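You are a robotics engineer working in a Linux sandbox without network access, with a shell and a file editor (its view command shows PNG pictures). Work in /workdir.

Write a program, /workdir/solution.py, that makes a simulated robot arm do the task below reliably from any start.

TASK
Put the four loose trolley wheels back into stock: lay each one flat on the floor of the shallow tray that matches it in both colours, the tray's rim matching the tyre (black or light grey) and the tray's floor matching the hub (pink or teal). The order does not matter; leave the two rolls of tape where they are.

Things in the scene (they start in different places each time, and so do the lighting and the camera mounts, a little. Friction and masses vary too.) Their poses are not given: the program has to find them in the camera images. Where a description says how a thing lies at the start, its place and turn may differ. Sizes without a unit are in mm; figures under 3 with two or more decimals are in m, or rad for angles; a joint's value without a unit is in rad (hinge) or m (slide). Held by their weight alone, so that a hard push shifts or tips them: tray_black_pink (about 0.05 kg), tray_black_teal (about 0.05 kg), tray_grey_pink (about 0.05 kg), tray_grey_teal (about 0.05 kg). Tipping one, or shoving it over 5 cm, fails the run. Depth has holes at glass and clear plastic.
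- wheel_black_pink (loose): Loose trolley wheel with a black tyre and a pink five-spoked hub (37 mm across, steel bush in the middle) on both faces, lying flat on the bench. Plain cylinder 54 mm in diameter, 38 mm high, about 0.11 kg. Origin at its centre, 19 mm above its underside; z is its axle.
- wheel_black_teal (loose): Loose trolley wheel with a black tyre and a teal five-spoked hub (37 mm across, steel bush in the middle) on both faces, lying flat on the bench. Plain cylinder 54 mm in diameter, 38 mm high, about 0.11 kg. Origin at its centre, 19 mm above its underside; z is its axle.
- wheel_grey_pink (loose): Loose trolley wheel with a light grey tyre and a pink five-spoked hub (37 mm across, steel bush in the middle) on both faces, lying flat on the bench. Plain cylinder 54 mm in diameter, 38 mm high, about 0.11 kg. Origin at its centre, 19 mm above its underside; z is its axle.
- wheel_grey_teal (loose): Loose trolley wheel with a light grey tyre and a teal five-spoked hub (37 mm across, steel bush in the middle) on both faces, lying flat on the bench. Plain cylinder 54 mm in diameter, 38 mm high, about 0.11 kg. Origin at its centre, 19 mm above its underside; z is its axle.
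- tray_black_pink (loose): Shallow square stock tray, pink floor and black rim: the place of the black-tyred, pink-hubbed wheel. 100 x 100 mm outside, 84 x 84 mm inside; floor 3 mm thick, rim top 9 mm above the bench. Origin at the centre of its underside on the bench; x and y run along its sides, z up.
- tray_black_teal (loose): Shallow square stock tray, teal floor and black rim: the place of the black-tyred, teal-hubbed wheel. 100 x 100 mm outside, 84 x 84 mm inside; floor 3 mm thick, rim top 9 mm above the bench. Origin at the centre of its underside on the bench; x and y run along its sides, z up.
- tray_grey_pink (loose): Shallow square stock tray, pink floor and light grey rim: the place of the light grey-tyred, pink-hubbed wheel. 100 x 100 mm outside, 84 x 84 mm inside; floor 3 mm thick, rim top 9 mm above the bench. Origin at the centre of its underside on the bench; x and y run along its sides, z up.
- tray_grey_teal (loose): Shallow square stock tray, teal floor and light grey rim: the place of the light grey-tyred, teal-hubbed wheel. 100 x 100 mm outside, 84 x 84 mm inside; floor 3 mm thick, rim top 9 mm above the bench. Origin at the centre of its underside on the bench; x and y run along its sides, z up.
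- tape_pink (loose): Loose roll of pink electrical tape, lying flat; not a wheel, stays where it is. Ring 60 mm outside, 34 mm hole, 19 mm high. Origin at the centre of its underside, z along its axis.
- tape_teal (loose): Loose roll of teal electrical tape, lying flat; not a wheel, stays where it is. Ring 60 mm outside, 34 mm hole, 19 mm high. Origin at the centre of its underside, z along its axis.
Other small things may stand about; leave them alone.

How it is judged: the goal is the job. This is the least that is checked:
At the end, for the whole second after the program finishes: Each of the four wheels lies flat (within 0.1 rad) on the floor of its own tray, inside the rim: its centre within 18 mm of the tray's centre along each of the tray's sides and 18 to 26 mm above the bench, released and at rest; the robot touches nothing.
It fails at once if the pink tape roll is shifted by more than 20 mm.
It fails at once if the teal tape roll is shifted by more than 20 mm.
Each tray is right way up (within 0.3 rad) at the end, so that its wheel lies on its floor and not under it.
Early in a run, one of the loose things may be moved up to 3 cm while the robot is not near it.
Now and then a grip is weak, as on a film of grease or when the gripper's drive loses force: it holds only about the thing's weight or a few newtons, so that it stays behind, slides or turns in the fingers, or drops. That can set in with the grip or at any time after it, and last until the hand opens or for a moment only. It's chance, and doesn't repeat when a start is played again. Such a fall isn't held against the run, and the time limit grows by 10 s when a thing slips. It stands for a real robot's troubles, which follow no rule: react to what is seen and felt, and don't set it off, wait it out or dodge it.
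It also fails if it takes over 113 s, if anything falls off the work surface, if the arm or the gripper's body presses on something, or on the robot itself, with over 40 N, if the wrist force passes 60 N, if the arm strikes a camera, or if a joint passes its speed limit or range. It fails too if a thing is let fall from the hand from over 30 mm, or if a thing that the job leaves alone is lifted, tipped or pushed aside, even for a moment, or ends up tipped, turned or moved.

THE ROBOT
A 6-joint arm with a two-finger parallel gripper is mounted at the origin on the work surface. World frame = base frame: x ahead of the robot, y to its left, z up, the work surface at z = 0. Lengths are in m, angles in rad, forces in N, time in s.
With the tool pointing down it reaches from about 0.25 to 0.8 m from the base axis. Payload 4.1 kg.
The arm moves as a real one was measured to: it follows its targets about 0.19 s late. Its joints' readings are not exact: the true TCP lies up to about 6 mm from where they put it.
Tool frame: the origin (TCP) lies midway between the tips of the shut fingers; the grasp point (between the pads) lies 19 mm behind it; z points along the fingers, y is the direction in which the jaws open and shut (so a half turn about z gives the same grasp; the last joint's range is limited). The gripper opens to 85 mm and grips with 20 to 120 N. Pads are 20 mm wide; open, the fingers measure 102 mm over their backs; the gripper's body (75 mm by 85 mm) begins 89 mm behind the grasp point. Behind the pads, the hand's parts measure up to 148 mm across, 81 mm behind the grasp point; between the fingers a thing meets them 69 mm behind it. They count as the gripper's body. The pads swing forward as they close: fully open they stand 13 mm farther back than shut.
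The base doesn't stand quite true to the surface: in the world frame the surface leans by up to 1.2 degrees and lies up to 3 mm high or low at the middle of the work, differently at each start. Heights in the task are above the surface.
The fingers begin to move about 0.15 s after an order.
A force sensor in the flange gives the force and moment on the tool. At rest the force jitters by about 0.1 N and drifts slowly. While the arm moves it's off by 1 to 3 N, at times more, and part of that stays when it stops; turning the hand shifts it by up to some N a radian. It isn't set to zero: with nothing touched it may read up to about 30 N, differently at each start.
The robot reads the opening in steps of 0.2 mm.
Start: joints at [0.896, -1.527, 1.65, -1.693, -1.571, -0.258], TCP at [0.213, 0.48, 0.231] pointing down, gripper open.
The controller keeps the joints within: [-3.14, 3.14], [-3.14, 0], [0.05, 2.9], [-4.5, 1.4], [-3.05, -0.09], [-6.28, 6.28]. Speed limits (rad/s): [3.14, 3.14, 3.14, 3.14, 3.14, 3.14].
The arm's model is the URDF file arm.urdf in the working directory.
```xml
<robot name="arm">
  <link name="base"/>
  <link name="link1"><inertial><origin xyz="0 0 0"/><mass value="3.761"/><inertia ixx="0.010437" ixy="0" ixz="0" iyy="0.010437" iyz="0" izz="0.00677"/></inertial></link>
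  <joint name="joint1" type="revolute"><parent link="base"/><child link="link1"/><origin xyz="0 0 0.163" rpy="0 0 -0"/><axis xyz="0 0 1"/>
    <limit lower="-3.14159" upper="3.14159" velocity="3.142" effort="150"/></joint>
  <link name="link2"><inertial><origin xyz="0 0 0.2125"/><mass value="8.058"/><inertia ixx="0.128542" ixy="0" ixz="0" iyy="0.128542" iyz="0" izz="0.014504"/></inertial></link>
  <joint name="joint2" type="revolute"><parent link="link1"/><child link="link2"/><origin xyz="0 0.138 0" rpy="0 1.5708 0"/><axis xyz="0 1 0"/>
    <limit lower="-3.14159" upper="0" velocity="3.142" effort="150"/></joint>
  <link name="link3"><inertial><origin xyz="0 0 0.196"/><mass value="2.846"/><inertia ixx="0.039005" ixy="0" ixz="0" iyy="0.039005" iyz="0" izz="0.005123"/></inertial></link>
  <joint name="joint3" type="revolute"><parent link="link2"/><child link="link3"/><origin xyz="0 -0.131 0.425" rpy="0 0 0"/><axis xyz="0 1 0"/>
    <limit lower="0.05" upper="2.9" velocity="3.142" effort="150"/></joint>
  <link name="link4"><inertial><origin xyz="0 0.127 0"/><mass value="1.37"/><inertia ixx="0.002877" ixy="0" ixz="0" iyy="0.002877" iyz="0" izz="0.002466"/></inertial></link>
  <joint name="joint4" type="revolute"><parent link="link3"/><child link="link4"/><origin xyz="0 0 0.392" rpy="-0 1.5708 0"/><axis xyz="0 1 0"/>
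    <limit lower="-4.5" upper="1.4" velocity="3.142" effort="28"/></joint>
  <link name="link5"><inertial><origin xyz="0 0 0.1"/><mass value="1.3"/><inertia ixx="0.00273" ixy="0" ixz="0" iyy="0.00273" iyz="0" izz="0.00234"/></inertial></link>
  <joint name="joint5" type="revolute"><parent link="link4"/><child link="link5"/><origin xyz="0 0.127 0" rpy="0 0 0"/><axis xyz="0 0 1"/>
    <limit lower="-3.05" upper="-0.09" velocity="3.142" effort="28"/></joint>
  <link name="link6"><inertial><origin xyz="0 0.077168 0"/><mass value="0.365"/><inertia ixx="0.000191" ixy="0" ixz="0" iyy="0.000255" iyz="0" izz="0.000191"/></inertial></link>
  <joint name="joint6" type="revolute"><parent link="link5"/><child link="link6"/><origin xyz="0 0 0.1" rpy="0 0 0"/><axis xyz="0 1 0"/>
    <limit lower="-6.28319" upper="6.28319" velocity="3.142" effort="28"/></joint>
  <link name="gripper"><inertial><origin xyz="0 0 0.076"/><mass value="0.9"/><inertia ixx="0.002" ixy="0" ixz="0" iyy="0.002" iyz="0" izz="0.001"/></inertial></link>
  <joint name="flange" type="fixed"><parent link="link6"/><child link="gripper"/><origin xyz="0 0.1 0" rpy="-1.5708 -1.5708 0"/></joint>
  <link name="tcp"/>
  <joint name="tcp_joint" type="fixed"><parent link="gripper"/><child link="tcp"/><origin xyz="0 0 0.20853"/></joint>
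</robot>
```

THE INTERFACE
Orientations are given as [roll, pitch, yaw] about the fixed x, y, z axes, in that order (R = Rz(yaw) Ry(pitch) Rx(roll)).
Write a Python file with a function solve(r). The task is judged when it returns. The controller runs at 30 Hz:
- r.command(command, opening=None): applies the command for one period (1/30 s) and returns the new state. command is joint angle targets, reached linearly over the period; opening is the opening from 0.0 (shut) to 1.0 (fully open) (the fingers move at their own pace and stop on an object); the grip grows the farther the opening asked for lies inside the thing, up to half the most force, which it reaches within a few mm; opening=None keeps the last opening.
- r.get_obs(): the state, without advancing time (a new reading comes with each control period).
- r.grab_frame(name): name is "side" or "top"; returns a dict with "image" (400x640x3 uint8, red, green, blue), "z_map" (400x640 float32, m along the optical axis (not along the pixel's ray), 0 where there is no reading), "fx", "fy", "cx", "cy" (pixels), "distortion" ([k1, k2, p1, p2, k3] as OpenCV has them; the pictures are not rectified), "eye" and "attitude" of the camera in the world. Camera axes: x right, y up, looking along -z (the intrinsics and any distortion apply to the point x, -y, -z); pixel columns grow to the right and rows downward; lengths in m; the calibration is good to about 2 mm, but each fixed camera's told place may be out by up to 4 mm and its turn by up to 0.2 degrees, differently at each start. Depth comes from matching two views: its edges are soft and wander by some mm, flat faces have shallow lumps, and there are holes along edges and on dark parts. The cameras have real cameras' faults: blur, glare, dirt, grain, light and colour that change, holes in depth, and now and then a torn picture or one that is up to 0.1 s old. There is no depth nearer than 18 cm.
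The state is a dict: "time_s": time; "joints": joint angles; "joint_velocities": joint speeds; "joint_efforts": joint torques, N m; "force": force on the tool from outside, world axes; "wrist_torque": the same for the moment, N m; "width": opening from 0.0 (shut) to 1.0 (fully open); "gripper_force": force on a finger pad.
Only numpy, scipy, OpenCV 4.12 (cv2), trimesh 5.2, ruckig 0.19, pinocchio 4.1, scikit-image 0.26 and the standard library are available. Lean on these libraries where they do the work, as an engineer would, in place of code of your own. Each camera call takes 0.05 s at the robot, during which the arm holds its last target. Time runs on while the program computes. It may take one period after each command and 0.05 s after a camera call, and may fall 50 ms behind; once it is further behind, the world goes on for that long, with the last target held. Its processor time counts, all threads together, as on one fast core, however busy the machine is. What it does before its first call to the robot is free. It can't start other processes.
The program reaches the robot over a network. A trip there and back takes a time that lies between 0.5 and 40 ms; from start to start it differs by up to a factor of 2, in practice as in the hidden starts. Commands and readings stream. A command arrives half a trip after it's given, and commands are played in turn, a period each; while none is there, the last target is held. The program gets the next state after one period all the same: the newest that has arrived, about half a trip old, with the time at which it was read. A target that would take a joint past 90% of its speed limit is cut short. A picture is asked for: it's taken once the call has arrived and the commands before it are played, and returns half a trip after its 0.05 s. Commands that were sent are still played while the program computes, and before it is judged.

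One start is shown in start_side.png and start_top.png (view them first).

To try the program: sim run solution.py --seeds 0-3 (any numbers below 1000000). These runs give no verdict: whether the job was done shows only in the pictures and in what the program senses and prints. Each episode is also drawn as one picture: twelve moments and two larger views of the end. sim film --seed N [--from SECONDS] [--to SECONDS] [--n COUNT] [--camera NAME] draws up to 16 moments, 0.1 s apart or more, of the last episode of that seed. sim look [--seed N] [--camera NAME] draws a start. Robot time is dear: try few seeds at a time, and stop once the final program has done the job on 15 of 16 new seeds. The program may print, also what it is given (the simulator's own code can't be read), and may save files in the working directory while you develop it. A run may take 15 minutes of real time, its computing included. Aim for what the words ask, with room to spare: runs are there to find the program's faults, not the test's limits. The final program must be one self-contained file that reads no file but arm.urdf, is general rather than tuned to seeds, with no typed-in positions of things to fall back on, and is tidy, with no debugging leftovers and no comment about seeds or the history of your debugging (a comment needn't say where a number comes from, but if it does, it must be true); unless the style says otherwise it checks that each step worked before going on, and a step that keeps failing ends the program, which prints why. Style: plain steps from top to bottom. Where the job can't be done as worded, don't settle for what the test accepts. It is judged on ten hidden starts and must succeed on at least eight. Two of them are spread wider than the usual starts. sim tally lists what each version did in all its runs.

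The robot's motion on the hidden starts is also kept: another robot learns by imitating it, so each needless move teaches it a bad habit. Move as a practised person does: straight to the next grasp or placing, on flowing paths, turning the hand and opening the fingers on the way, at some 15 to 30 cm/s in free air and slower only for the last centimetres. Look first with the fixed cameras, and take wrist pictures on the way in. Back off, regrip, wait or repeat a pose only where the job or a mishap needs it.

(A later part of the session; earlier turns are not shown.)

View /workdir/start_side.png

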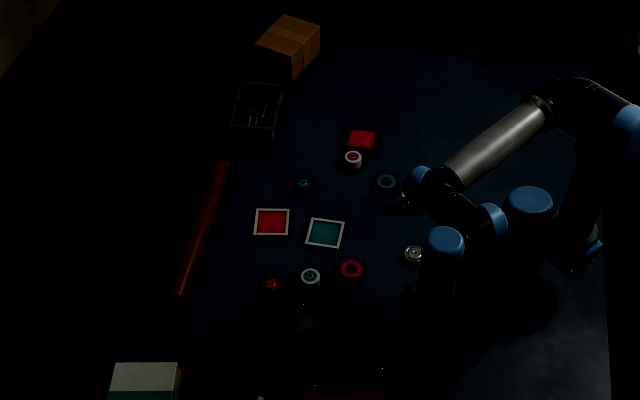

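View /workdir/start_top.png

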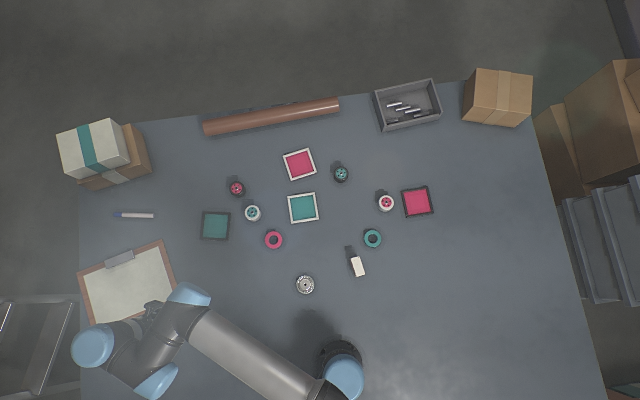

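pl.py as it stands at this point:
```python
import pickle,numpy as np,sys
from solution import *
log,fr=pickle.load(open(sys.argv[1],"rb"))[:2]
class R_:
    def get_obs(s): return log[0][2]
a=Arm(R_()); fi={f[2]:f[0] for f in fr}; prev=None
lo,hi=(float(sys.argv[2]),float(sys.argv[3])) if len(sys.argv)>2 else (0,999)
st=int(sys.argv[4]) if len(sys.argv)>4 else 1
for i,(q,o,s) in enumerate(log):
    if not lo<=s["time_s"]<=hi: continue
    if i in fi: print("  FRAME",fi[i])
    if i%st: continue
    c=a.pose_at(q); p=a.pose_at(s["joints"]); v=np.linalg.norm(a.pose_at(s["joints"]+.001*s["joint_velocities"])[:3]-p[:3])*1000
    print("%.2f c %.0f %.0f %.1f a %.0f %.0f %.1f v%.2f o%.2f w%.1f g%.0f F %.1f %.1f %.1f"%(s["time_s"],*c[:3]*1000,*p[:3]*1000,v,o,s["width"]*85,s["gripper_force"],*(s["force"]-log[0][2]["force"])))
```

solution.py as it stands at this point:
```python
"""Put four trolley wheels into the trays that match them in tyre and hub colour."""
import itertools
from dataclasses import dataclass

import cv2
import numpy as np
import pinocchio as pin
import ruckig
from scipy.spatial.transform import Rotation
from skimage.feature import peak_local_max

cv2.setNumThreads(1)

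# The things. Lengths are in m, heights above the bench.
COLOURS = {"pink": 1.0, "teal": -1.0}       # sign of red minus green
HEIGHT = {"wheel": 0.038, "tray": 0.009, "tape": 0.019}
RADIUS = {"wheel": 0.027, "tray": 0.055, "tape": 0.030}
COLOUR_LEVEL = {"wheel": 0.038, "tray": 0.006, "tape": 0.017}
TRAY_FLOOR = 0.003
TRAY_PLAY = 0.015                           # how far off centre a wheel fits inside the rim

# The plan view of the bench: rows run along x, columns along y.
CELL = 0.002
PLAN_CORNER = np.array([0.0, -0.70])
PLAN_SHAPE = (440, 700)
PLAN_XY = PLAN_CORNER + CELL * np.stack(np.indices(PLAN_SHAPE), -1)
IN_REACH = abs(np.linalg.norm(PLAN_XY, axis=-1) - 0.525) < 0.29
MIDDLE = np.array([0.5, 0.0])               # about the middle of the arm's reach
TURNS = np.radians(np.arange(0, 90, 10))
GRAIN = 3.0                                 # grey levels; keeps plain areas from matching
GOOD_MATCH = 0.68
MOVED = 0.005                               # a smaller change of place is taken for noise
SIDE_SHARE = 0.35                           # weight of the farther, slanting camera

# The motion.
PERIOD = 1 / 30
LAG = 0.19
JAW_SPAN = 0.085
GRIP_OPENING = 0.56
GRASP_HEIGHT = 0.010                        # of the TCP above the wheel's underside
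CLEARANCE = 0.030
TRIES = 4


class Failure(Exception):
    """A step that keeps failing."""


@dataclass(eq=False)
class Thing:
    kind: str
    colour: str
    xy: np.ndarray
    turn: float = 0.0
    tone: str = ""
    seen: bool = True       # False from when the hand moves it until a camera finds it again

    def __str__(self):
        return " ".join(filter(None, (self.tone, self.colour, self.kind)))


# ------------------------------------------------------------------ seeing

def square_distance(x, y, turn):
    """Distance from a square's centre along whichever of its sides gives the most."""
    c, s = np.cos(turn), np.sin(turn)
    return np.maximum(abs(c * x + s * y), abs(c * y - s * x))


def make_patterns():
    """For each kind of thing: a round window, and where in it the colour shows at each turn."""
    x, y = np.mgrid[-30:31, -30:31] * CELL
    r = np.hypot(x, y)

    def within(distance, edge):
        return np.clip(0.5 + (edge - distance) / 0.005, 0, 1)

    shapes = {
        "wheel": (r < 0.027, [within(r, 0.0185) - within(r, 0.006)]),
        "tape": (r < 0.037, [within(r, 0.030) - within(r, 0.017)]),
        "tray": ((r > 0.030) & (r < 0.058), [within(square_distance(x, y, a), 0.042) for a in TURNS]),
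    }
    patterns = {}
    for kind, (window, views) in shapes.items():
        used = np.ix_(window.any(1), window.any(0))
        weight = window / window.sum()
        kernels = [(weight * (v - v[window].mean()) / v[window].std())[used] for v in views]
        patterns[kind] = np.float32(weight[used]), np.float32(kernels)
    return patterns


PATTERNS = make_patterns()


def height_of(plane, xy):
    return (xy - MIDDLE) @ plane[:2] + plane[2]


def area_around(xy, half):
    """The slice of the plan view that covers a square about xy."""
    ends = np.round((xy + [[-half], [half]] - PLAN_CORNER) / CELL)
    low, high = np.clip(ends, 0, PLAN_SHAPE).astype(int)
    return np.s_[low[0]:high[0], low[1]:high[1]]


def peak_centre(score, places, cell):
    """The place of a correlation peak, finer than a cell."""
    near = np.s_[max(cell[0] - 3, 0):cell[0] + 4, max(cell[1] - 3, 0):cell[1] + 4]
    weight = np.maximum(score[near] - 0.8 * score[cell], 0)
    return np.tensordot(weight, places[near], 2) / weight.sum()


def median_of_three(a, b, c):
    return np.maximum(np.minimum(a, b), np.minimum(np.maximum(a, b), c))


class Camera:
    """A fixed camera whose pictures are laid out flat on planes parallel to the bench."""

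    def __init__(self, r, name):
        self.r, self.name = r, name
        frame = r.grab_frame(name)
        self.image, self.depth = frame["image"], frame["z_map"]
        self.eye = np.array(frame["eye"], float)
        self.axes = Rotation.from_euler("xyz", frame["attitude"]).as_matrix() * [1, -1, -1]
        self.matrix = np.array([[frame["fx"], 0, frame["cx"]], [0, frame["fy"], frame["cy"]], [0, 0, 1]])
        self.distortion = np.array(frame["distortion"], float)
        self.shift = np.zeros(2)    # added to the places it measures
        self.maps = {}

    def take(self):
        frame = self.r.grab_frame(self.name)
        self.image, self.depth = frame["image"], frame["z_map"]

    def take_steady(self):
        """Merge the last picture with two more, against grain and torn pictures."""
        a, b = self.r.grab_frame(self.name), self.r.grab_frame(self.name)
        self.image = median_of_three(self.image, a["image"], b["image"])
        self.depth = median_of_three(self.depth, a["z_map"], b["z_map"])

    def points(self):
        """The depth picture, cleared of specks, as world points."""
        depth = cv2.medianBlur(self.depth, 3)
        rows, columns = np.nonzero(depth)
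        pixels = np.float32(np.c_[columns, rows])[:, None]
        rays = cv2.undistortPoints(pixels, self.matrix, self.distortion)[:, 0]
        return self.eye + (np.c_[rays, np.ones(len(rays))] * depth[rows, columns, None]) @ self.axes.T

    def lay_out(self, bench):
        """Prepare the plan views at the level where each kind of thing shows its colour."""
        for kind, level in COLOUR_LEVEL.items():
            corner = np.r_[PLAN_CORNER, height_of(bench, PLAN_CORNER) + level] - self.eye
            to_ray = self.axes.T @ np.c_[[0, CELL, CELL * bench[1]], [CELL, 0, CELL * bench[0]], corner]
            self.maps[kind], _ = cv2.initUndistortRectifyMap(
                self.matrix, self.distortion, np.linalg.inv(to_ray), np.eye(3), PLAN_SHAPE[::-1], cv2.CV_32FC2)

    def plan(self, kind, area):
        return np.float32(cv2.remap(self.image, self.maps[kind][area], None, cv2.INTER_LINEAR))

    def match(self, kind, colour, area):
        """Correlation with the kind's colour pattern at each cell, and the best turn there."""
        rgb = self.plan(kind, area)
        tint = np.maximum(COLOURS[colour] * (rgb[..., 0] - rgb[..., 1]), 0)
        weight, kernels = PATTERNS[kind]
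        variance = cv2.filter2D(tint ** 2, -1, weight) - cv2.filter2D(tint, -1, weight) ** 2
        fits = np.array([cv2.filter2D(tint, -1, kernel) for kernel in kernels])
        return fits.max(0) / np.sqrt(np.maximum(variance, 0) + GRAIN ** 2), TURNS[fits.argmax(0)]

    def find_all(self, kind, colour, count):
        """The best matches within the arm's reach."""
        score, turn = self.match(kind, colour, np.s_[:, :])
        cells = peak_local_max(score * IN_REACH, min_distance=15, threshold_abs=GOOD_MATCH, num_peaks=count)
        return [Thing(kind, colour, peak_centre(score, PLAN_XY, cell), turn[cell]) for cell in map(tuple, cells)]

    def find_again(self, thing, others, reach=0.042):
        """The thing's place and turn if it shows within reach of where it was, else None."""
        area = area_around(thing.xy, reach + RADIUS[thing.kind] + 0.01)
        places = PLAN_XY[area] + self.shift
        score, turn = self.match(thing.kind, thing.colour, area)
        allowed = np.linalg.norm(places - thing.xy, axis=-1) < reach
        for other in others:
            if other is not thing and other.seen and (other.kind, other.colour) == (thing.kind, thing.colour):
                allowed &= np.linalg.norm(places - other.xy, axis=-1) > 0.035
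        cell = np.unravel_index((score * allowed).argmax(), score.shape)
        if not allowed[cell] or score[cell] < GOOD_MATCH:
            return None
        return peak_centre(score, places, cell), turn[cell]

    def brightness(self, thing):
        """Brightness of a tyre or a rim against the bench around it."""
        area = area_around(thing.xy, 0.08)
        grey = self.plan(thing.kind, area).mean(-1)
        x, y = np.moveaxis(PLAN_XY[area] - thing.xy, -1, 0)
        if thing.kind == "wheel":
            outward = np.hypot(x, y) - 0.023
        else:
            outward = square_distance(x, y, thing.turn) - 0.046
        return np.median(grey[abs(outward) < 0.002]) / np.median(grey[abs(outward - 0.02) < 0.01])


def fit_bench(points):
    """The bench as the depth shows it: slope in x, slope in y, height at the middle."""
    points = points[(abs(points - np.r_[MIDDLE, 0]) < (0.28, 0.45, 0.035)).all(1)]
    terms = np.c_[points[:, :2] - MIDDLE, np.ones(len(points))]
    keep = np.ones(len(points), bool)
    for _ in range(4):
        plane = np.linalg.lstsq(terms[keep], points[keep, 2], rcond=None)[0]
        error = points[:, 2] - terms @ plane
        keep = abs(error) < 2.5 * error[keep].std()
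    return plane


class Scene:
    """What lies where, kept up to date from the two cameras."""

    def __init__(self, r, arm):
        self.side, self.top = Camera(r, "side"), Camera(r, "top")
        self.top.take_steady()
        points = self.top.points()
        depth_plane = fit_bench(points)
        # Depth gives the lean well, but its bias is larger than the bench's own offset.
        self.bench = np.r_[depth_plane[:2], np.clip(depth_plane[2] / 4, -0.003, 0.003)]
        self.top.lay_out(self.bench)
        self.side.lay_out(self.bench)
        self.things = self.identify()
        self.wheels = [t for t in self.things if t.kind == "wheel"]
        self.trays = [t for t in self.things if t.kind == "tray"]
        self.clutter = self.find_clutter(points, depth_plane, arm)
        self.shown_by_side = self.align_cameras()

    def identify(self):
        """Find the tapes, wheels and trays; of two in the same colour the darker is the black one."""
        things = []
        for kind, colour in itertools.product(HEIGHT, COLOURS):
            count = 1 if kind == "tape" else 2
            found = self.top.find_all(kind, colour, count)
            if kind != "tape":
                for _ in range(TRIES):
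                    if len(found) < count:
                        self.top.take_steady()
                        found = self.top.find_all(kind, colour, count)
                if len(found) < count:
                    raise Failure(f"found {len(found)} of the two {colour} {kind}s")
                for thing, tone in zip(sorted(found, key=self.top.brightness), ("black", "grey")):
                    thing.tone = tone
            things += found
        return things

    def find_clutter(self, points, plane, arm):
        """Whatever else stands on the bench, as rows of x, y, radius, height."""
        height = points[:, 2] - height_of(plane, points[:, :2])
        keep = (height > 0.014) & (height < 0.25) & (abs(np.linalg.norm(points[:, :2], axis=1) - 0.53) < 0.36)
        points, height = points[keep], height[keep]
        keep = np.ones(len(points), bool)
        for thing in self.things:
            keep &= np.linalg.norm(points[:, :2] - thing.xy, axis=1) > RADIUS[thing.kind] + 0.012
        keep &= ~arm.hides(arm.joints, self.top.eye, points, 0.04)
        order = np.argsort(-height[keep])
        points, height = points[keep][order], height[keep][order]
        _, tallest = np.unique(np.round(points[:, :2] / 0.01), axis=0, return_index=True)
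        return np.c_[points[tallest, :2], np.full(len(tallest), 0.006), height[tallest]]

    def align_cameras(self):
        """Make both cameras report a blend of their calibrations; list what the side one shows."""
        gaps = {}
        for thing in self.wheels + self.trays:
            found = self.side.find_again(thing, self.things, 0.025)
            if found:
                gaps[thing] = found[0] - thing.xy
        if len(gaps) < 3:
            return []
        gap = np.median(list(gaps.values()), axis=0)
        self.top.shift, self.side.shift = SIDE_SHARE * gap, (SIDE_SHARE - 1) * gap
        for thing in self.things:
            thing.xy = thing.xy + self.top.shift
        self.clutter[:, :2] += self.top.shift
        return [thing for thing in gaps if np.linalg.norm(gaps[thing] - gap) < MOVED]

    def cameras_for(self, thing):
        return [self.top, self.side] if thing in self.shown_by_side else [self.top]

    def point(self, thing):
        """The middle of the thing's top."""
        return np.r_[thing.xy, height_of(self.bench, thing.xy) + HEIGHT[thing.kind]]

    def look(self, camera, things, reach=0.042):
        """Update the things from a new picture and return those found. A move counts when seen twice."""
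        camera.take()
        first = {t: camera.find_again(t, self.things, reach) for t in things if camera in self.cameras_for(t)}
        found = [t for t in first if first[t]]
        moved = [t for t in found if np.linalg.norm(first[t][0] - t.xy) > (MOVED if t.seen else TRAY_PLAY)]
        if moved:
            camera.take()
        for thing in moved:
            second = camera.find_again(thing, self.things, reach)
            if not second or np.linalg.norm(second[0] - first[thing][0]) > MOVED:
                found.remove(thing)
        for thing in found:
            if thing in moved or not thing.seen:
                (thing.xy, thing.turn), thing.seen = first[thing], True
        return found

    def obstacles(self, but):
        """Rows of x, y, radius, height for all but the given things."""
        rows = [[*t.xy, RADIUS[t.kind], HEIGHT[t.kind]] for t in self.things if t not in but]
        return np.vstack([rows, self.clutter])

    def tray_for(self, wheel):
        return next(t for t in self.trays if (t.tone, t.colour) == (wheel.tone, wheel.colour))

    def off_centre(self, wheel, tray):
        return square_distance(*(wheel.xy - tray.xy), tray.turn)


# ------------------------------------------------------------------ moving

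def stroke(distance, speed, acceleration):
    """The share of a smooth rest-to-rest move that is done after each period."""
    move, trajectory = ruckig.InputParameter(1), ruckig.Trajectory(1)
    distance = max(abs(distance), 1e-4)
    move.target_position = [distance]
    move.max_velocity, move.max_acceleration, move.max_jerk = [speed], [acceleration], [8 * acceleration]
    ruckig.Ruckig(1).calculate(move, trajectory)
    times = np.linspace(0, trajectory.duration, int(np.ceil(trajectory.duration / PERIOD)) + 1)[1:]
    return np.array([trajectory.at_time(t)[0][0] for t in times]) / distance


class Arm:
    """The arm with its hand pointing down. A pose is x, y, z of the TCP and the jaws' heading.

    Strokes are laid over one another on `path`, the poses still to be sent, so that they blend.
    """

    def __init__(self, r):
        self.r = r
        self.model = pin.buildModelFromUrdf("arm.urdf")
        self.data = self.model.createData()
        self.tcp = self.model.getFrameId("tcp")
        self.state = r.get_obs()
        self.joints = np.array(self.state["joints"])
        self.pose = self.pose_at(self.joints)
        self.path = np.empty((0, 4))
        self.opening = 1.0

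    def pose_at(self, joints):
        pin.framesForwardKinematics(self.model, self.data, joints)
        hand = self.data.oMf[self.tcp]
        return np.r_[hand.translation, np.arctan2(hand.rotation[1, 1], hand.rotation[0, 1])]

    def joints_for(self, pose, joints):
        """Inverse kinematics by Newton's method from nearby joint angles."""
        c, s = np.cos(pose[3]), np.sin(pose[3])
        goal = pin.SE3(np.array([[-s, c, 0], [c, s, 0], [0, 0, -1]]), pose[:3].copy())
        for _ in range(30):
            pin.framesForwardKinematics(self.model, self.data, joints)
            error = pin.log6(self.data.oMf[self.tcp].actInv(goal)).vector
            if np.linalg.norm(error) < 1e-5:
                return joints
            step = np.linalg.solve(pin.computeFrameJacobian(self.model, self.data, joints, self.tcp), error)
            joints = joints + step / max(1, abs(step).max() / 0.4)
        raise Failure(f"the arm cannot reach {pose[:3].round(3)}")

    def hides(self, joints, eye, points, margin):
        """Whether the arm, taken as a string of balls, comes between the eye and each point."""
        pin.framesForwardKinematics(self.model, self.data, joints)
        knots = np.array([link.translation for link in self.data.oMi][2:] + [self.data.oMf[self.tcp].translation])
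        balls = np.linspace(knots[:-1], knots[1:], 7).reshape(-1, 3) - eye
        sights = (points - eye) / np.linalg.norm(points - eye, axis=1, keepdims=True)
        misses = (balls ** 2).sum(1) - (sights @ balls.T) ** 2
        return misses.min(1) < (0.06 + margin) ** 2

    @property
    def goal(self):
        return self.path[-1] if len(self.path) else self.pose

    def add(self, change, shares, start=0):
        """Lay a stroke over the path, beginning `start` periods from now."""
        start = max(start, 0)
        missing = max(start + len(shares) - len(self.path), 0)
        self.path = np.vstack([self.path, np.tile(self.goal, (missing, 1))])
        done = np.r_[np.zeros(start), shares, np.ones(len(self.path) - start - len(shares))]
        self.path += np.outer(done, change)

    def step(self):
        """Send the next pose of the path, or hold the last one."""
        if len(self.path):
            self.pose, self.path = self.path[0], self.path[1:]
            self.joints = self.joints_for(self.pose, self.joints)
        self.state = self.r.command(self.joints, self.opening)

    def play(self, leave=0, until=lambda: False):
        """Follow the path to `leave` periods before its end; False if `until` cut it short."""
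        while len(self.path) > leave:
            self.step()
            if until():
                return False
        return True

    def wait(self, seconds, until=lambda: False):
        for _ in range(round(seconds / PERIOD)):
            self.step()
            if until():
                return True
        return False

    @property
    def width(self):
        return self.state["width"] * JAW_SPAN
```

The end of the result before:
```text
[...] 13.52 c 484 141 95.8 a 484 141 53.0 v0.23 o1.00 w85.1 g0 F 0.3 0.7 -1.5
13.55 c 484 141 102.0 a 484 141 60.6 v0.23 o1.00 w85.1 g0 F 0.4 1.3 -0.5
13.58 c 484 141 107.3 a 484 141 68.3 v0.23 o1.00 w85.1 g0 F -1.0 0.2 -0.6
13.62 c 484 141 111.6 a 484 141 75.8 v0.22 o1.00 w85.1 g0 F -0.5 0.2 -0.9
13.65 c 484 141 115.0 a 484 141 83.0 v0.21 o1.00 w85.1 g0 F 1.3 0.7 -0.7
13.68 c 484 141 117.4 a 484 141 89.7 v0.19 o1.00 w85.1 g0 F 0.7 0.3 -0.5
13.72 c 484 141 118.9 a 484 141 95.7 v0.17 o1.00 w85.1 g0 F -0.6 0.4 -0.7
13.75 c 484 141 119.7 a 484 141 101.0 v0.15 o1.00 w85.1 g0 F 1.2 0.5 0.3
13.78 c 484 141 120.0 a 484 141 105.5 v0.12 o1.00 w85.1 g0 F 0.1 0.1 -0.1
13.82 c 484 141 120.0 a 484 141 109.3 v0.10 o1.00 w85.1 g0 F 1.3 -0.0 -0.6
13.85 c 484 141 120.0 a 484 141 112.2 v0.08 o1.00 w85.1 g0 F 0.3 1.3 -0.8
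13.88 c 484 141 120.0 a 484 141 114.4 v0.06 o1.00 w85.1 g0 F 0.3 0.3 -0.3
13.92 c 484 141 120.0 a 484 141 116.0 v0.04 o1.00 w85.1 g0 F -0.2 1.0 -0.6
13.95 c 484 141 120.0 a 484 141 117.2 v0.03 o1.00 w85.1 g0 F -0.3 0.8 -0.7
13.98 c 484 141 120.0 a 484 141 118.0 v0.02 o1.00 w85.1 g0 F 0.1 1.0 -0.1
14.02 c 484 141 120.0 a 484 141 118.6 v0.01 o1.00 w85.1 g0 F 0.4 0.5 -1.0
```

```bash
cd /workdir; python3 - <<'E'
s=open("solution.py").read()
s=s.replace('''GRIP_OPENING = 0.56
GRASP_HEIGHT = 0.010                        # of the TCP above the wheel's underside
CLEARANCE = 0.030
TRIES = 4
''','''FIRM_GRIP, LIGHT_GRIP = 0.5, 0.615          # openings that hold a wheel with about 60 N and 20 N
HELD_WIDTH = (0.048, 0.058)
GRASP_HEIGHT = 0.011                        # of the TCP above the wheel's underside
CLEARANCE = 0.030                           # kept above whatever the hand passes over
TOUCH_FORCE = 5.0
TRIES = 4
''').replace("LAG = 0.19\n","LAG = 6                                     # periods by which the arm trails its targets\n")
s=s.replace('''    seen: bool = True       # False from when the hand moves it until a camera finds it again
''','''    seen: bool = True       # False from when the hand moves it until a camera finds it again
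    bedded: bool = False    # it touched down at the height of a tray's floor
''')
s=s.replace('''    def off_centre(self, wheel, tray):
        return square_distance(*(wheel.xy - tray.xy), tray.turn)
''','''    def tray_under(self, wheel):
        return next((t for t in self.trays if square_distance(*(wheel.xy - t.xy), t.turn) < 0.05), None)

    def stocked(self, wheel):
        """A wheel riding on the rim leans inward, so its hub looks some mm nearer the centre."""
        tray = self.tray_for(wheel)
        return square_distance(*(wheel.xy - tray.xy), tray.turn) < TRAY_PLAY - (0.001 if wheel.bedded else 0.005)
''')
s+='''
    @property
    def holding(self):
        return HELD_WIDTH[0] < self.width < HELD_WIDTH[1]

    def stop(self):
        """Drop the rest of the path and stay at the height the hand has now."""
        self.pose = np.r_[self.pose[:2], self.pose_at(self.state["joints"])[2], self.pose[3]]
        self.path = self.pose[None].copy()


def free_heading(obstacles, xy, heading):
    """The jaws' heading at xy that needs the least turn and keeps the open hand clear."""
    x, y, radius, height = obstacles[obstacles[:, 3] > HEIGHT["tray"]].T
    headings = heading + np.radians(np.arange(-180, 181, 5))
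    headings = headings[abs(headings) < np.pi]
    c, s = np.cos(headings)[:, None], np.sin(headings)[:, None]
    along = abs(c * (x - xy[0]) + s * (y - xy[1])) - np.interp(height, (0.04, 0.10), (0.053, 0.075))
    across = abs(c * (y - xy[1]) - s * (x - xy[0])) - np.interp(height, (0.04, 0.10), (0.013, 0.040))
    room = (np.hypot(np.maximum(along, 0), np.maximum(across, 0)) + np.minimum(np.maximum(along, across), 0) - radius).min(1)
    return headings[(abs(headings - heading) + 100 * np.maximum(0.018 - room, 0)).argmin()]


def tallest_between(obstacles, a, b):
    """Height of the tallest thing that the hand passes over on the line from a to b."""
    share = np.clip((obstacles[:, :2] - a) @ (b - a) / max((b - a) @ (b - a), 1e-9), 0, 1)
    gap = np.linalg.norm(obstacles[:, :2] - a - np.outer(share, b - a), axis=1) - obstacles[:, 2]
    return obstacles[gap < 0.07, 3].max(initial=0.015)


def add_crossing(arm, xy, heading, start=0):
    """Add a level, straight stroke to xy that turns the hand on the way."""
    change = np.r_[xy - arm.goal[:2], 0, heading - arm.goal[3]]
    shares = stroke(max(np.linalg.norm(change[:2]), 0.2 * abs(change[3])), 0.28, 0.9)
    arm.add(change, shares, start)


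def add_travel(arm, xy, heading, level):
    """Add a move to xy at the given height, rising out of the things before it gathers speed."""
    rise = level - arm.goal[2]
    if rise > 0:
        shares = stroke(rise, 0.22, 1.2)
        arm.add([0, 0, rise, 0], shares)
        add_crossing(arm, xy, heading, np.searchsorted(shares * rise, rise - 0.02) - 3)
    else:
        add_crossing(arm, xy, heading)
        sink = stroke(rise, np.clip(-rise / (len(arm.path) * PERIOD), 0.03, 0.2), 0.9)
        arm.add([0, 0, rise, 0], sink)


def add_descent(arm, z):
    """Add a descent to z that rounds off the end of the travel."""
    drop = arm.goal[2] - z
    shares = stroke(drop, 0.14, 0.7)
    arm.add([0, 0, -drop, 0], shares, len(arm.path) - np.searchsorted(shares * drop, min(0.02, drop / 2)) - 1)


# ------------------------------------------------------------------ the steps

def in_view(arm, scene, joints, camera, things):
    """Those of the things that the camera shows with the arm at the given joint angles."""
    return [t for t in things if camera in scene.cameras_for(t)
            and not arm.hides(joints, camera.eye, scene.point(t)[None], 0.8 * RADIUS[t.kind])[0]]


def glance(arm, scene, camera, but=None):
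    """Update all that the camera shows just now."""
    things = [t for t in scene.things if t is not but]
    return scene.look(camera, in_view(arm, scene, arm.state["joints"], camera, things))


def last_clear_view(arm, scene, thing):
    """The camera that shows the thing latest on the path, and how many periods are left by then."""
    joints = arm.joints
    for left in [*range(11, len(arm.path), 2), len(arm.path)]:
        joints = arm.joints_for(arm.path[max(len(arm.path) - left - LAG + 1, 0)], joints)
        for camera in scene.cameras_for(thing):
            if in_view(arm, scene, joints, camera, [thing]):
                return camera, left
    return None, len(arm.path)


def head_for(arm, scene, thing, carried=None):
    """Travel toward the thing and check its place on the way in; returns whether it was seen.

    The last part of the travel is left on the path. It ends early if a carried wheel is lost.
    """
    def lost():
        return carried is not None and not arm.holding

    def aim(heading):
        return free_heading(scene.obstacles(but=[thing, carried]), thing.xy, heading)

    tallest = tallest_between(scene.obstacles(but=[carried]), arm.pose[:2], thing.xy)
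    ground = max(height_of(scene.bench, xy) for xy in (arm.pose[:2], thing.xy))
    add_travel(arm, thing.xy, aim(arm.pose[3]), ground + tallest + CLEARANCE + (GRASP_HEIGHT if carried else 0))
    camera, left = last_clear_view(arm, scene, thing)
    if not arm.play(left, until=lost) or camera is None:
        return False
    seen = thing in glance(arm, scene, camera, but=carried)
    print("  look", thing, camera.name, left, seen, round(np.linalg.norm(arm.pose_at(arm.state["joints"])[:2] - thing.xy), 3))#DBG
    heading = aim(arm.goal[3])
    if np.linalg.norm(thing.xy - arm.goal[:2]) > 0.001 or abs(heading - arm.goal[3]) > 0.01:
        add_crossing(arm, thing.xy, heading)
    return seen


def pick(arm, scene, wheel):
    """Grip the wheel across its tyre; returns whether it is in the fingers."""
    arm.opening = 1.0
    seen = head_for(arm, scene, wheel)
    z = height_of(scene.bench, wheel.xy) + GRASP_HEIGHT + (TRAY_FLOOR if scene.tray_under(wheel) else 0)
    if seen:
        add_descent(arm, z)
    else:
        add_descent(arm, z + 0.022)
        arm.add([0, 0, -0.022, 0], stroke(0.022, 0.025, 0.3), len(arm.path) - 3)
    rest = arm.state["force"][2]
    wheel.seen = wheel.bedded = False
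    if not arm.play(until=lambda: arm.state["force"][2] - rest > 2 * TOUCH_FORCE):
        arm.stop()
        print(f"a finger struck something at the {wheel}")
        return False
    arm.opening = FIRM_GRIP
    arm.step()
    glance(arm, scene, scene.top, but=wheel)
    arm.wait(0.8, until=lambda: arm.state["gripper_force"] > 30 or arm.width < HELD_WIDTH[0])
    print("  grip %.1f %.1f t %.2f" % (arm.width * 1000, arm.state["gripper_force"], arm.state["time_s"]))#DBG
    if not arm.holding:
        print(f"the fingers missed the {wheel}")
    return arm.holding


def place(arm, scene, wheel):
    """Carry the wheel to its tray and set it down by feel; returns whether it got there."""
    tray = scene.tray_for(wheel)
    head_for(arm, scene, tray, carried=wheel)
    z = height_of(scene.bench, tray.xy) + TRAY_FLOOR + GRASP_HEIGHT
    if arm.holding:
        add_descent(arm, z + 0.004)
        arm.play(12, until=lambda: not arm.holding)
    if not arm.holding:
        wheel.xy = arm.pose_at(arm.state["joints"])[:2]
        print(f"the {wheel} slipped from the fingers")
        return False

    # With a light grip, a wheel that has slid and lands early gives way in the fingers.
    arm.opening = LIGHT_GRIP
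    rest = arm.state["force"][2]
    arm.add([0, 0, -0.012, 0], np.linspace(0, 1, 36), len(arm.path) - 4)
    touched = not arm.play(until=lambda: arm.state["force"][2] - rest > TOUCH_FORCE)
    arm.stop()
    print("  touch", touched, "%.1f" % ((arm.pose[2] - z) * 1000), "g %.0f" % arm.state["gripper_force"], "hd %.2f" % arm.pose[3], arm.pose[:2].round(4))#DBG
    wheel.xy, wheel.bedded = arm.pose[:2].copy(), touched and abs(arm.pose[2] - z) < 0.003
    arm.opening = 1.0
    arm.step()
    glance(arm, scene, scene.top, but=wheel)
    if not arm.wait(1.5, until=lambda: arm.width > 0.056):
        raise Failure("the fingers do not open")
    return True


def withdraw(arm, scene, things, margin):
    """Lift the hand, and move it no farther aside than the top camera needs to see the things."""
    points = np.array([scene.point(t) for t in things])
    here, heading = arm.pose[:2], arm.pose[3]
    offsets = [d * np.array([np.cos(a), np.sin(a)]) for d in np.arange(0, 0.7, 0.04) for a in np.radians(range(0, 360, 30))]
    for xy in here + offsets:
        if 0.30 < np.linalg.norm(xy) < 0.72 and xy[0] > 0.15:
            level = max(tallest_between(scene.obstacles(but=[]), here, xy) + CLEARANCE + 0.015, 0.10)
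            if not arm.hides(arm.joints_for(np.r_[xy, level, heading], arm.joints), scene.top.eye, points, margin).any():
                break
    else:
        xy, level = arm.home[:2], arm.home[2]
    add_travel(arm, xy, heading, level)
    arm.play()
    arm.wait(LAG * PERIOD)


def find_wheels(arm, scene, margin):
    """Get the hand out of the way and find the wheels that it has moved, searching ever wider."""
    for reach in (margin, 0.15, 0.6):
        unseen = [w for w in scene.wheels if not w.seen]
        if not unseen:
            return
        withdraw(arm, scene, unseen, reach)
        glance(arm, scene, scene.top)
        for _ in range(2):
            unseen = [w for w in unseen if not w.seen]
            if unseen:
                scene.look(scene.top, unseen, reach)
    for wheel in scene.wheels:
        if not wheel.seen:
            raise Failure(f"the {wheel} is nowhere to be seen")


def next_wheel(arm, scene):
    """The first wheel of the shortest round through those still to do, or None."""
    def length(order):
        stops = [arm.pose[:2]] + [xy for w in order for xy in (w.xy, scene.tray_for(w).xy)]
        blocked = any(scene.tray_under(w) is scene.tray_for(order[0]) for w in order[1:])
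        return blocked, np.linalg.norm(np.diff(stops, axis=0), axis=1).sum()

    to_do = [w for w in scene.wheels if not scene.stocked(w)]
    return min(itertools.permutations(to_do), key=length)[0] if to_do else None


def stock_wheels(r):
    arm = Arm(r)
    scene = Scene(r, arm)
    r.scene = scene; print("t", r.get_obs()["time_s"], scene.bench.round(4), scene.top.shift.round(4), len(scene.shown_by_side))#DBG
    tries = dict.fromkeys(scene.wheels, 0)
    while wheel := next_wheel(arm, scene):
        tries[wheel] += 1
        if tries[wheel] > TRIES:
            raise Failure(f"the {wheel} is not in its tray after {TRIES} tries")
        if not (pick(arm, scene, wheel) and place(arm, scene, wheel)):
            arm.opening = 1.0
            arm.path = arm.path[:0]
            find_wheels(arm, scene, 0.07)
        elif not next_wheel(arm, scene):
            find_wheels(arm, scene, 0.035)
    print("all four wheels are seen in their trays")


def solve(r):
    try:
        stock_wheels(r)
    except Failure as failure:
        print(f"stopped: {failure}")
'''
s=s.replace("        self.pose = self.pose_at(self.joints)\n","        self.home = self.pose = self.pose_at(self.joints)\n")
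s=s.replace('''                (thing.xy, thing.turn), thing.seen = first[thing], True
''','''                print("  update", camera.name, thing, thing.seen, ((first[thing][0] - thing.xy) * 1000).round(1), "t %.1f" % self.top.r.get_obs()["time_s"])#DBG
                (thing.xy, thing.turn), thing.seen = first[thing], True
''')
open("dev.py","w").write(s)
E
cat > wrap.txt <<'E'

import pickle, os
class Rec:
    def __init__(s,r): s.r=r; s.log=[]; s.fr=[]
    def get_obs(s): return s.r.get_obs()
    def command(s,q,o=None):
        st=s.r.command(q,o); s.log.append((np.array(q),o,st)); return st
    def grab_frame(s,n):
        f=s.r.grab_frame(n); s.fr.append((n,f,len(s.log),s.r.get_obs())); return f
_solve=solve
def solve(r):
    r=Rec(r)
    try: _solve(r)
    finally:
        name="data/r%d.pkl"%int(abs(r.fr[0][1]["eye"][0])*1e5); print(name)
        if hasattr(r,"scene"):
            print("final",[((w.xy-r.scene.tray_for(w).xy)*1000).round(0).tolist() for w in r.scene.wheels])
        pickle.dump((r.log,r.fr),open(name,"wb"))
E
cat dev.py wrap.txt > e1.py; sim run e1.py --seeds 0-3
```

```text
seed 0: ran (26.36 s, 0.83 s of it while the program computed)
  peaks (forces smoothed over 0.04 s; joint_speed as a share of its limit): {'wrist_N': 19.42, 'joint_speed': 0.26}
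  printed:
    t 0.9167 [-0.001   0.012   0.0013] [-0.0032  0.0008] 8
      look black teal wheel side 21 True 0.11
      grip 50.4 63.3 t 3.58
      look black teal tray top 31 True 0.277
      touch True -0.6 g 24 hd -0.42 [ 0.4037 -0.1641]
      update side black teal wheel False [-1.2  0.6] t 9.0
      look grey pink wheel side 13 True 0.111
      grip 51.1 47.5 t 10.28
      look grey pink tray side 15 True 0.128
      touch True -0.5 g 25 hd -0.42 [ 0.3907 -0.3583]
      look black pink wheel side 11 True 0.09
      grip 51.1 47.4 t 15.48
      look black pink tray side 13 True 0.109
      touch True -0.8 g 25 hd -0.42 [0.4418 0.1208]
      update top grey pink wheel False [-2.5  2.8] t 18.6
      look grey teal wheel side 13 True 0.108
      grip 50.4 63.0 t 21.00
      look grey teal tray side 13 True 0.106
      touch True 0.1 g 24 hd -0.42 [0.5589 0.2963]
      update top black pink wheel False [-1.7  0.2] t 25.0
      update top grey teal wheel False [0.2 0.9] t 25.0
    all four wheels are seen in their trays
    data/r23203.pkl
    final [[-3.0, 3.0], [-2.0, 0.0], [-1.0, 1.0], [0.0, 1.0]]
seed 1: ran (27.87 s, 0.6 s of it while the program computed)
  peaks (forces smoothed over 0.04 s; joint_speed as a share of its limit): {'wrist_N': 15.56, 'joint_speed': 0.23}
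  printed:
    t 0.75 [-0.0173  0.0041 -0.002 ] [ 0.0001 -0.0035] 8
      look black pink wheel top 27 True 0.184
      grip 52.1 30.3 t 4.70
      look black pink tray side 13 True 0.11
      touch True -1.6 g 25 hd -0.42 [0.4835 0.1412]
      update top black pink wheel False [-5.3  1.9] t 9.0
      look grey pink wheel top 19 True 0.165
      grip 52.1 31.1 t 10.47
      look grey pink tray side 27 False 0.22
      touch True 1.9 g 26 hd -0.42 [ 0.5109 -0.474 ]
      look black teal wheel top 11 True 0.088
      grip 51.1 50.6 t 15.03
      look black teal tray side 13 True 0.11
      touch True -2.7 g 26 hd -0.42 [ 0.445  -0.0234]
      update top grey pink wheel False [-5.2  2.6] t 18.1
      look grey teal wheel top 19 True 0.163
      update top black teal wheel False [-6.   1.4] t 20.5
      grip 51.1 49.8 t 20.76
      update side grey pink tray True [-1. -5.] t 23.2
      look grey teal tray side 13 True 0.112
      touch True -2.3 g 25 hd -0.42 [0.4421 0.2904]
      update top grey teal wheel False [-5.3 -0.1] t 26.5
    all four wheels are seen in their trays
    data/r25818.pkl
    final [[-4.0, 8.0], [-5.0, 2.0], [-6.0, 1.0], [-5.0, -0.0]]
seed 2: ran (28.31 s, 0.61 s of it while the program computed)
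  peaks (forces smoothed over 0.04 s; joint_speed as a share of its limit): {'wrist_N': 19.39, 'joint_speed': 0.25}
  printed:
    t 0.7333 [0.0054 0.014  0.0011] [0.0016 0.0027] 8
      update top grey pink wheel True [ 9.4 26.9] t 3.6
      look black teal wheel top 29 True 0.213
      grip 50.2 62.7 t 5.47
      look black teal tray side 15 False 0.103
      touch True 0.8 g 23 hd -0.68 [ 0.6249 -0.3027]
      update side black teal wheel False [ 0.9 -2.6] t 8.7
      look grey pink wheel side 13 True 0.11
      grip 50.2 61.6 t 9.99
      look grey pink tray side 11 True 0.093
      touch True -0.1 g 23 hd -0.68 [0.3639 0.2375]
      update side grey pink wheel False [ 1.9 -6.5] t 15.5
      look grey teal wheel side 13 True 0.109
      grip 51.1 44.0 t 16.73
      touch True 0.1 g 22 hd -0.68 [0.5873 0.0857]
      update top grey teal wheel False [ 2.4 -1.1] t 21.5
      grip 50.2 62.8 t 21.85
      look black pink tray side 13 True 0.112
      touch True 1.0 g 22 hd -0.68 [0.6014 0.3979]
      update top black pink wheel False [ 3.8 -1.9] t 27.0
    all four wheels are seen in their trays
    data/r22082.pkl
    final [[2.0, -7.0], [4.0, -2.0], [2.0, -1.0], [1.0, -3.0]]
seed 3: ran (23.4 s, 0.69 s of it while the program computed)
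  peaks (forces smoothed over 0.04 s; joint_speed as a share of its limit): {'wrist_N': 19.32, 'joint_speed': 0.23}
  printed:
    t 0.7333 [ 0.0194  0.0034 -0.0007] [-0.0003 -0.0005] 8
      look black teal wheel side 23 True 0.129
      grip 51.1 45.1 t 3.40
      touch True 0.4 g 23 hd -0.50 [0.627  0.2534]
      update top black pink wheel True [-20.    0.5] t 5.8
      update side black teal wheel False [ 2.2 -1.7] t 7.0
      look black pink wheel side 11 True 0.093
      grip 50.2 62.2 t 8.27
      look black pink tray top 35 True 0.237
      touch True -0.5 g 23 hd -0.50 [0.4607 0.1154]
      look grey teal wheel top 17 True 0.147
      update top black pink wheel False [0.4 0.6] t 13.2
      grip 50.2 61.9 t 13.43
      look grey teal tray side 13 True 0.11
      touch True 1.5 g 23 hd -0.50 [ 0.6473 -0.0217]
      update side grey teal wheel False [ 0.4 -3.2] t 16.9
      look grey pink wheel side 15 True 0.129
      grip 51.1 44.0 t 18.27
      touch True 1.3 g 22 hd -0.50 [ 0.5161 -0.4287]
      update top grey pink wheel False [-1.4  0.6] t 22.0
    all four wheels are seen in their trays
    data/r17876.pkl
    final [[0.0, 1.0], [-1.0, 1.0], [2.0, -2.0], [0.0, -3.0]]
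seed 0 drawn, picture: /workdir/pics/film_10_0.png
seed 1 drawn, picture: /workdir/pics/film_10_1.png
seed 2 drawn, picture: /workdir/pics/film_10_2.png
seed 3 drawn, picture: /workdir/pics/film_10_3.png
4 run
```

View /workdir/pics/film_10_1.png

```bash
cd /workdir; python3 pl.py data/r23203.pkl 2.4 8.2 2; sim tally
```

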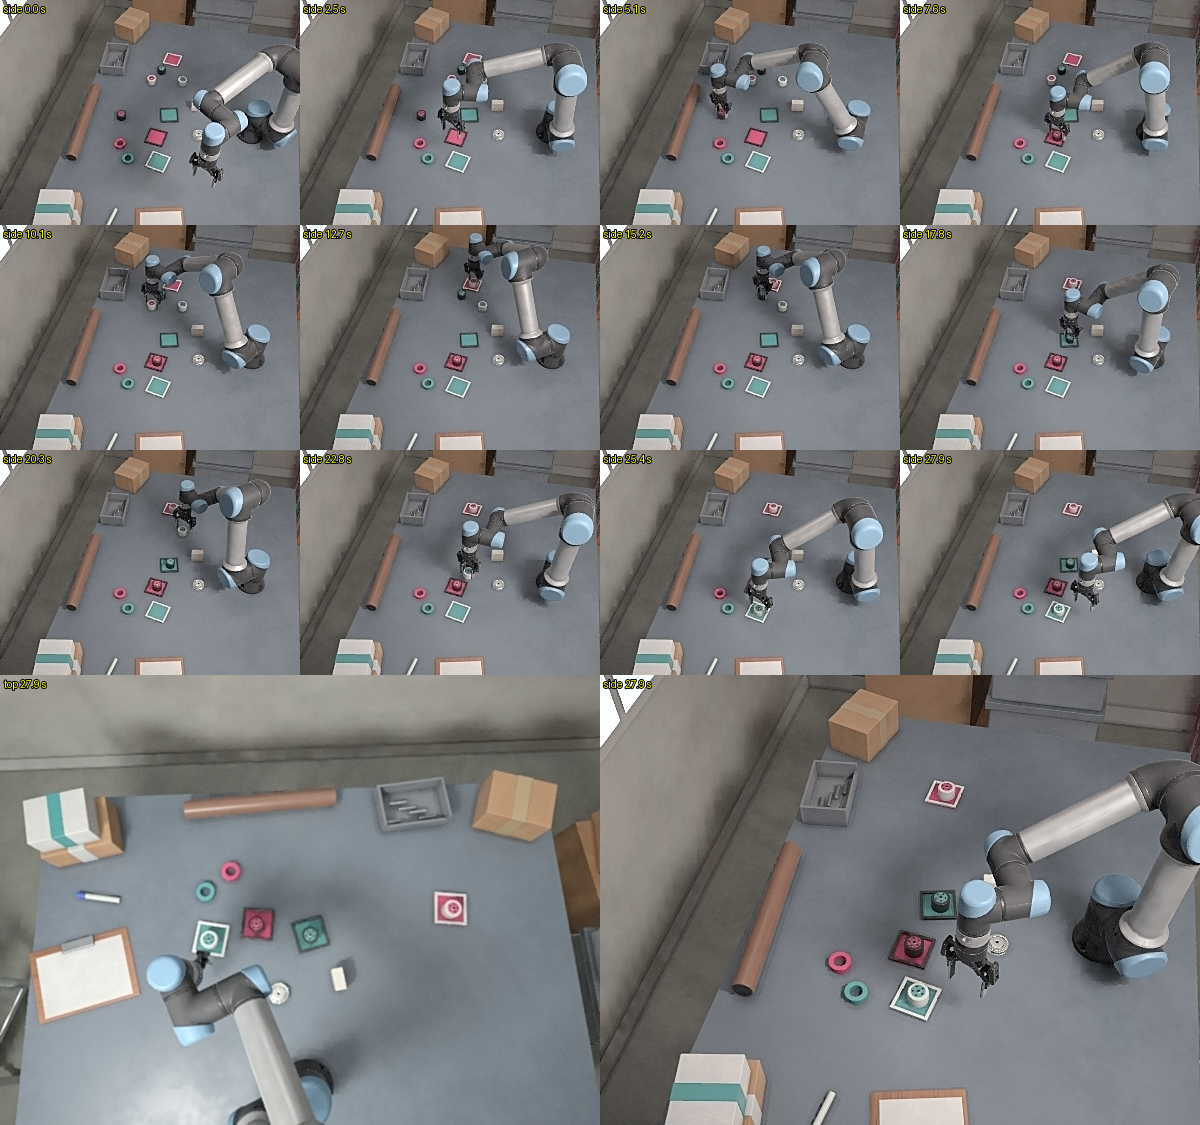

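```text
2.42 c 504 494 97.0 a 485 493 115.9 v0.18 o1.00 w85.1 g0 F 0.4 0.7 -0.5
2.48 c 504 494 89.9 a 494 493 109.0 v0.14 o1.00 w85.1 g0 F 0.2 0.0 -0.9
2.55 c 504 494 81.2 a 499 494 102.1 v0.12 o1.00 w85.1 g0 F 0.3 0.4 -0.2
2.62 c 504 494 71.0 a 502 494 94.9 v0.12 o1.00 w85.1 g0 F 0.2 0.6 -0.0
2.68 c 504 494 60.9 a 503 494 86.8 v0.13 o1.00 w85.1 g0 F -0.4 0.3 -0.4
2.75 c 504 494 51.4 a 504 494 77.8 v0.14 o1.00 w85.1 g0 F -0.2 1.0 -0.5
2.82 c 504 494 42.1 a 504 494 68.3 v0.14 o1.00 w85.1 g0 F 0.1 0.5 0.0
2.88 c 504 494 33.0 a 504 494 58.8 v0.14 o1.00 w85.1 g0 F 0.2 0.0 -0.0
2.95 c 504 494 25.3 a 504 494 49.4 v0.14 o1.00 w85.1 g0 F 0.3 0.8 0.6
3.02 c 504 494 20.4 a 504 494 40.4 v0.13 o1.00 w85.1 g0 F -0.7 -0.8 0.1
3.08 c 504 494 18.5 a 504 494 32.4 v0.11 o1.00 w85.1 g0 F 0.6 1.2 -0.6
3.15 c 504 494 18.2 a 504 494 26.3 v0.07 o1.00 w85.1 g0 F -0.0 0.1 -1.6
  FRAME top
3.27 c 504 494 18.2 a 504 494 20.5 v0.02 o0.50 w85.1 g0 F -0.3 0.8 -0.0
3.34 c 504 494 18.2 a 504 494 19.3 v0.01 o0.50 w81.4 g0 F -0.4 0.4 -0.3
3.41 c 504 494 18.2 a 504 494 18.7 v0.01 o0.50 w71.8 g0 F -1.0 0.3 -0.3
3.48 c 504 494 18.2 a 504 494 18.5 v0.00 o0.50 w61.7 g0 F -0.6 0.6 0.1
3.54 c 504 494 18.2 a 504 494 18.4 v0.05 o0.50 w52.1 g29 F -8.4 -5.3 27.8
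3.61 c 504 494 18.3 a 505 494 19.1 v0.00 o0.50 w50.4 g63 F -1.5 0.2 7.8
3.67 c 504 494 19.7 a 505 494 19.1 v0.00 o0.50 w50.4 g63 F -1.2 0.5 7.3
3.74 c 504 494 24.8 a 505 494 19.2 v0.01 o0.50 w50.4 g63 F -0.4 0.9 1.7
3.81 c 504 494 34.2 a 504 494 19.9 v0.03 o0.50 w50.4 g62 F -0.7 -0.0 -3.4
3.88 c 504 493 45.6 a 504 494 23.4 v0.08 o0.50 w50.4 g62 F -0.1 0.6 -3.1
3.94 c 504 489 56.3 a 504 493 30.0 v0.12 o0.50 w50.4 g62 F -0.9 1.5 -3.8
4.01 c 502 481 63.8 a 504 492 38.8 v0.14 o0.50 w50.4 g62 F -0.0 2.2 -2.6
4.08 c 500 469 66.8 a 504 489 48.1 v0.15 o0.50 w50.4 g62 F 0.2 1.4 -1.2
4.14 c 498 453 67.2 a 503 483 56.0 v0.15 o0.50 w50.4 g62 F -0.2 1.1 -1.5
4.21 c 495 435 67.2 a 502 474 61.4 v0.18 o0.50 w50.4 g62 F 0.9 1.8 -1.1
4.28 c 493 417 67.2 a 500 461 64.3 v0.22 o0.50 w50.4 g62 F 0.2 1.8 -0.9
4.34 c 490 398 67.2 a 498 446 65.8 v0.25 o0.50 w50.4 g62 F -1.0 0.8 -2.6
4.41 c 487 380 67.2 a 495 429 66.6 v0.26 o0.50 w50.4 g62 F -0.9 2.4 -1.8
4.47 c 484 362 67.2 a 493 412 67.0 v0.27 o0.50 w50.4 g62 F 0.3 2.2 -2.5
4.54 c 481 343 67.2 a 490 394 67.3 v0.27 o0.50 w50.4 g62 F 0.3 2.2 -2.3
4.61 c 479 325 67.2 a 487 375 67.4 v0.28 o0.50 w50.4 g62 F -0.6 1.6 -1.7
4.67 c 476 307 67.2 a 484 357 67.4 v0.28 o0.50 w50.4 g62 F -0.2 0.5 -2.0
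4.74 c 473 289 67.2 a 482 339 67.4 v0.28 o0.50 w50.4 g62 F -0.0 -0.0 -1.8
4.81 c 470 270 67.2 a 479 321 67.5 v0.28 o0.50 w50.4 g62 F -0.5 0.0 -1.9
4.88 c 467 252 67.2 a 476 302 67.5 v0.28 o0.50 w50.4 g62 F -0.2 0.5 -2.2
4.94 c 465 234 67.2 a 473 284 67.5 v0.28 o0.50 w50.4 g62 F 0.2 1.3 -1.3
5.01 c 462 215 67.2 a 470 266 67.5 v0.28 o0.50 w50.4 g62 F 0.6 0.4 -2.0
5.08 c 459 197 67.2 a 468 247 67.4 v0.28 o0.50 w50.4 g62 F -0.3 -0.2 -2.7
5.14 c 456 179 67.2 a 465 229 67.4 v0.28 o0.50 w50.4 g62 F -1.8 -0.1 -4.3
5.21 c 453 160 67.2 a 462 211 67.4 v0.28 o0.50 w50.4 g62 F -0.1 -0.1 -2.4
5.28 c 451 142 67.2 a 459 192 67.4 v0.28 o0.50 w50.4 g62 F -0.4 0.1 -2.3
5.34 c 448 124 67.2 a 456 174 67.4 v0.28 o0.50 w50.4 g62 F -0.4 1.1 -1.2
5.41 c 445 105 67.2 a 454 156 67.4 v0.28 o0.50 w50.4 g62 F -0.9 1.7 -2.6
5.47 c 442 87 67.2 a 451 137 67.4 v0.28 o0.50 w50.4 g62 F -0.4 0.9 -1.7
5.54 c 439 69 67.2 a 448 119 67.3 v0.28 o0.50 w50.4 g62 F -0.2 1.0 -1.4
  FRAME top
5.67 c 436 50 67.2 a 443 85 67.3 v0.23 o0.50 w50.4 g62 F 1.1 -1.1 -0.7
5.73 c 434 32 67.2 a 440 72 67.2 v0.19 o0.50 w50.4 g62 F 0.6 0.7 0.0
5.80 c 431 14 67.2 a 438 58 67.2 v0.22 o0.50 w50.4 g62 F -0.0 1.6 -1.8
5.87 c 428 -5 67.2 a 436 43 67.2 v0.25 o0.50 w50.4 g62 F 0.4 0.5 -1.2
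5.93 c 425 -23 67.2 a 433 26 67.2 v0.26 o0.50 w50.4 g62 F 1.0 1.8 -1.2
6.00 c 422 -41 67.2 a 431 9 67.2 v0.27 o0.50 w50.4 g62 F 1.2 2.0 -1.4
6.07 c 420 -60 67.2 a 428 -9 67.2 v0.27 o0.50 w50.4 g62 F 0.1 2.0 -1.2
6.13 c 417 -78 67.2 a 425 -27 67.2 v0.28 o0.50 w50.4 g62 F -1.1 0.3 -1.8
6.20 c 414 -96 67.2 a 423 -46 67.2 v0.28 o0.50 w50.4 g62 F -0.0 0.8 -1.3
6.27 c 411 -115 67.2 a 420 -64 67.2 v0.28 o0.50 w50.4 g62 F -1.4 0.2 -2.0
6.33 c 409 -132 67.2 a 417 -82 67.2 v0.28 o0.50 w50.4 g62 F -0.7 0.3 -1.1
6.40 c 407 -145 67.0 a 414 -100 67.1 v0.27 o0.50 w50.4 g62 F -0.7 0.5 -2.3
6.47 c 405 -155 65.2 a 412 -117 67.1 v0.25 o0.50 w50.4 g62 F -1.4 -0.1 -1.5
6.53 c 404 -161 60.7 a 409 -132 66.7 v0.21 o0.50 w50.4 g62 F -1.2 -1.0 -1.3
6.60 c 404 -164 53.4 a 407 -144 65.2 v0.16 o0.50 w50.4 g62 F -0.6 -1.0 -1.1
6.67 c 404 -164 44.6 a 406 -153 61.9 v0.13 o0.61 w50.4 g62 F 0.4 0.0 -1.1
6.73 c 404 -164 35.5 a 405 -158 56.5 v0.11 o0.61 w50.4 g62 F -0.3 -0.5 -0.8
6.80 c 404 -164 27.3 a 404 -161 49.4 v0.12 o0.61 w50.9 g51 F -1.2 0.4 -1.2
6.87 c 404 -164 21.3 a 404 -163 41.5 v0.12 o0.61 w52.4 g24 F -0.6 1.1 -0.8
6.93 c 404 -164 18.3 a 404 -163 33.8 v0.11 o0.61 w52.4 g23 F -0.2 0.7 -1.1
7.00 c 404 -164 16.8 a 404 -164 27.3 v0.08 o0.61 w52.4 g23 F -0.6 0.9 -2.2
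7.07 c 404 -164 16.0 a 404 -164 22.7 v0.06 o0.61 w52.4 g23 F -0.7 0.6 -1.7
7.13 c 404 -164 15.4 a 404 -164 19.6 v0.04 o0.61 w52.4 g23 F -0.8 1.1 -1.1
7.20 c 404 -164 14.7 a 404 -164 17.8 v0.02 o0.61 w52.4 g23 F -0.1 1.4 -1.6
7.27 c 404 -164 14.0 a 404 -164 16.4 v0.02 o0.61 w52.4 g23 F -0.4 1.2 -1.8
7.33 c 404 -164 13.3 a 404 -164 15.4 v0.01 o0.61 w52.4 g23 F -0.1 0.5 -2.0
7.40 c 404 -164 12.6 a 404 -164 14.6 v0.01 o0.61 w52.4 g23 F 0.0 0.3 -1.3
7.47 c 404 -164 11.9 a 404 -164 13.8 v0.01 o0.61 w52.4 g23 F 0.2 0.0 -1.8
7.53 c 404 -164 11.2 a 404 -164 13.1 v0.01 o0.61 w52.4 g23 F 0.4 0.8 -1.2
7.60 c 404 -164 12.8 a 404 -164 12.7 v0.01 o1.00 w52.4 g25 F -1.9 3.0 12.7
  FRAME top
7.73 c 404 -164 12.8 a 404 -165 12.8 v0.01 o1.00 w52.9 g15 F 1.0 0.3 0.9
7.80 c 404 -164 12.9 a 404 -164 12.6 v0.00 o1.00 w62.0 g0 F 0.7 1.4 -0.3
7.87 c 404 -164 14.2 a 404 -164 12.7 v0.00 o1.00 w72.0 g0 F 0.5 1.0 -0.1
7.93 c 404 -164 19.1 a 404 -164 13.0 v0.01 o1.00 w81.9 g0 F 0.8 1.3 -0.6
8.00 c 404 -164 28.4 a 404 -164 14.4 v0.03 o1.00 w85.1 g0 F -0.2 0.8 -0.9
8.07 c 404 -164 40.1 a 403 -164 18.0 v0.08 o1.00 w85.1 g0 F -0.4 1.2 -1.4
8.13 c 406 -165 51.9 a 404 -164 24.6 v0.12 o1.00 w85.1 g0 F -0.5 0.3 -1.8
8.20 c 412 -167 61.1 a 404 -164 33.6 v0.15 o1.00 w85.1 g0 F -1.3 0.8 -0.5
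version 1, grab.py: 4 runs, on seeds 0-3; peak wrist force 0 N, highest fall 0 mm, largest shift of a thing to be left alone 0 mm
version 2, exp.py: 1 runs, on seeds 1; peak wrist force 0 N, highest fall 0 mm, largest shift of a thing to be left alone 0 mm
version 3, e1.py: 1 runs, on seeds 1; peak wrist force 49 N, highest fall 0 mm, largest shift of a thing to be left alone 0 mm
version 4, e1.py: 4 runs, on seeds 0-3; peak wrist force 19 N, highest fall 0 mm, largest shift of a thing to be left alone 0 mm
The program as it stands hasn't run.
```

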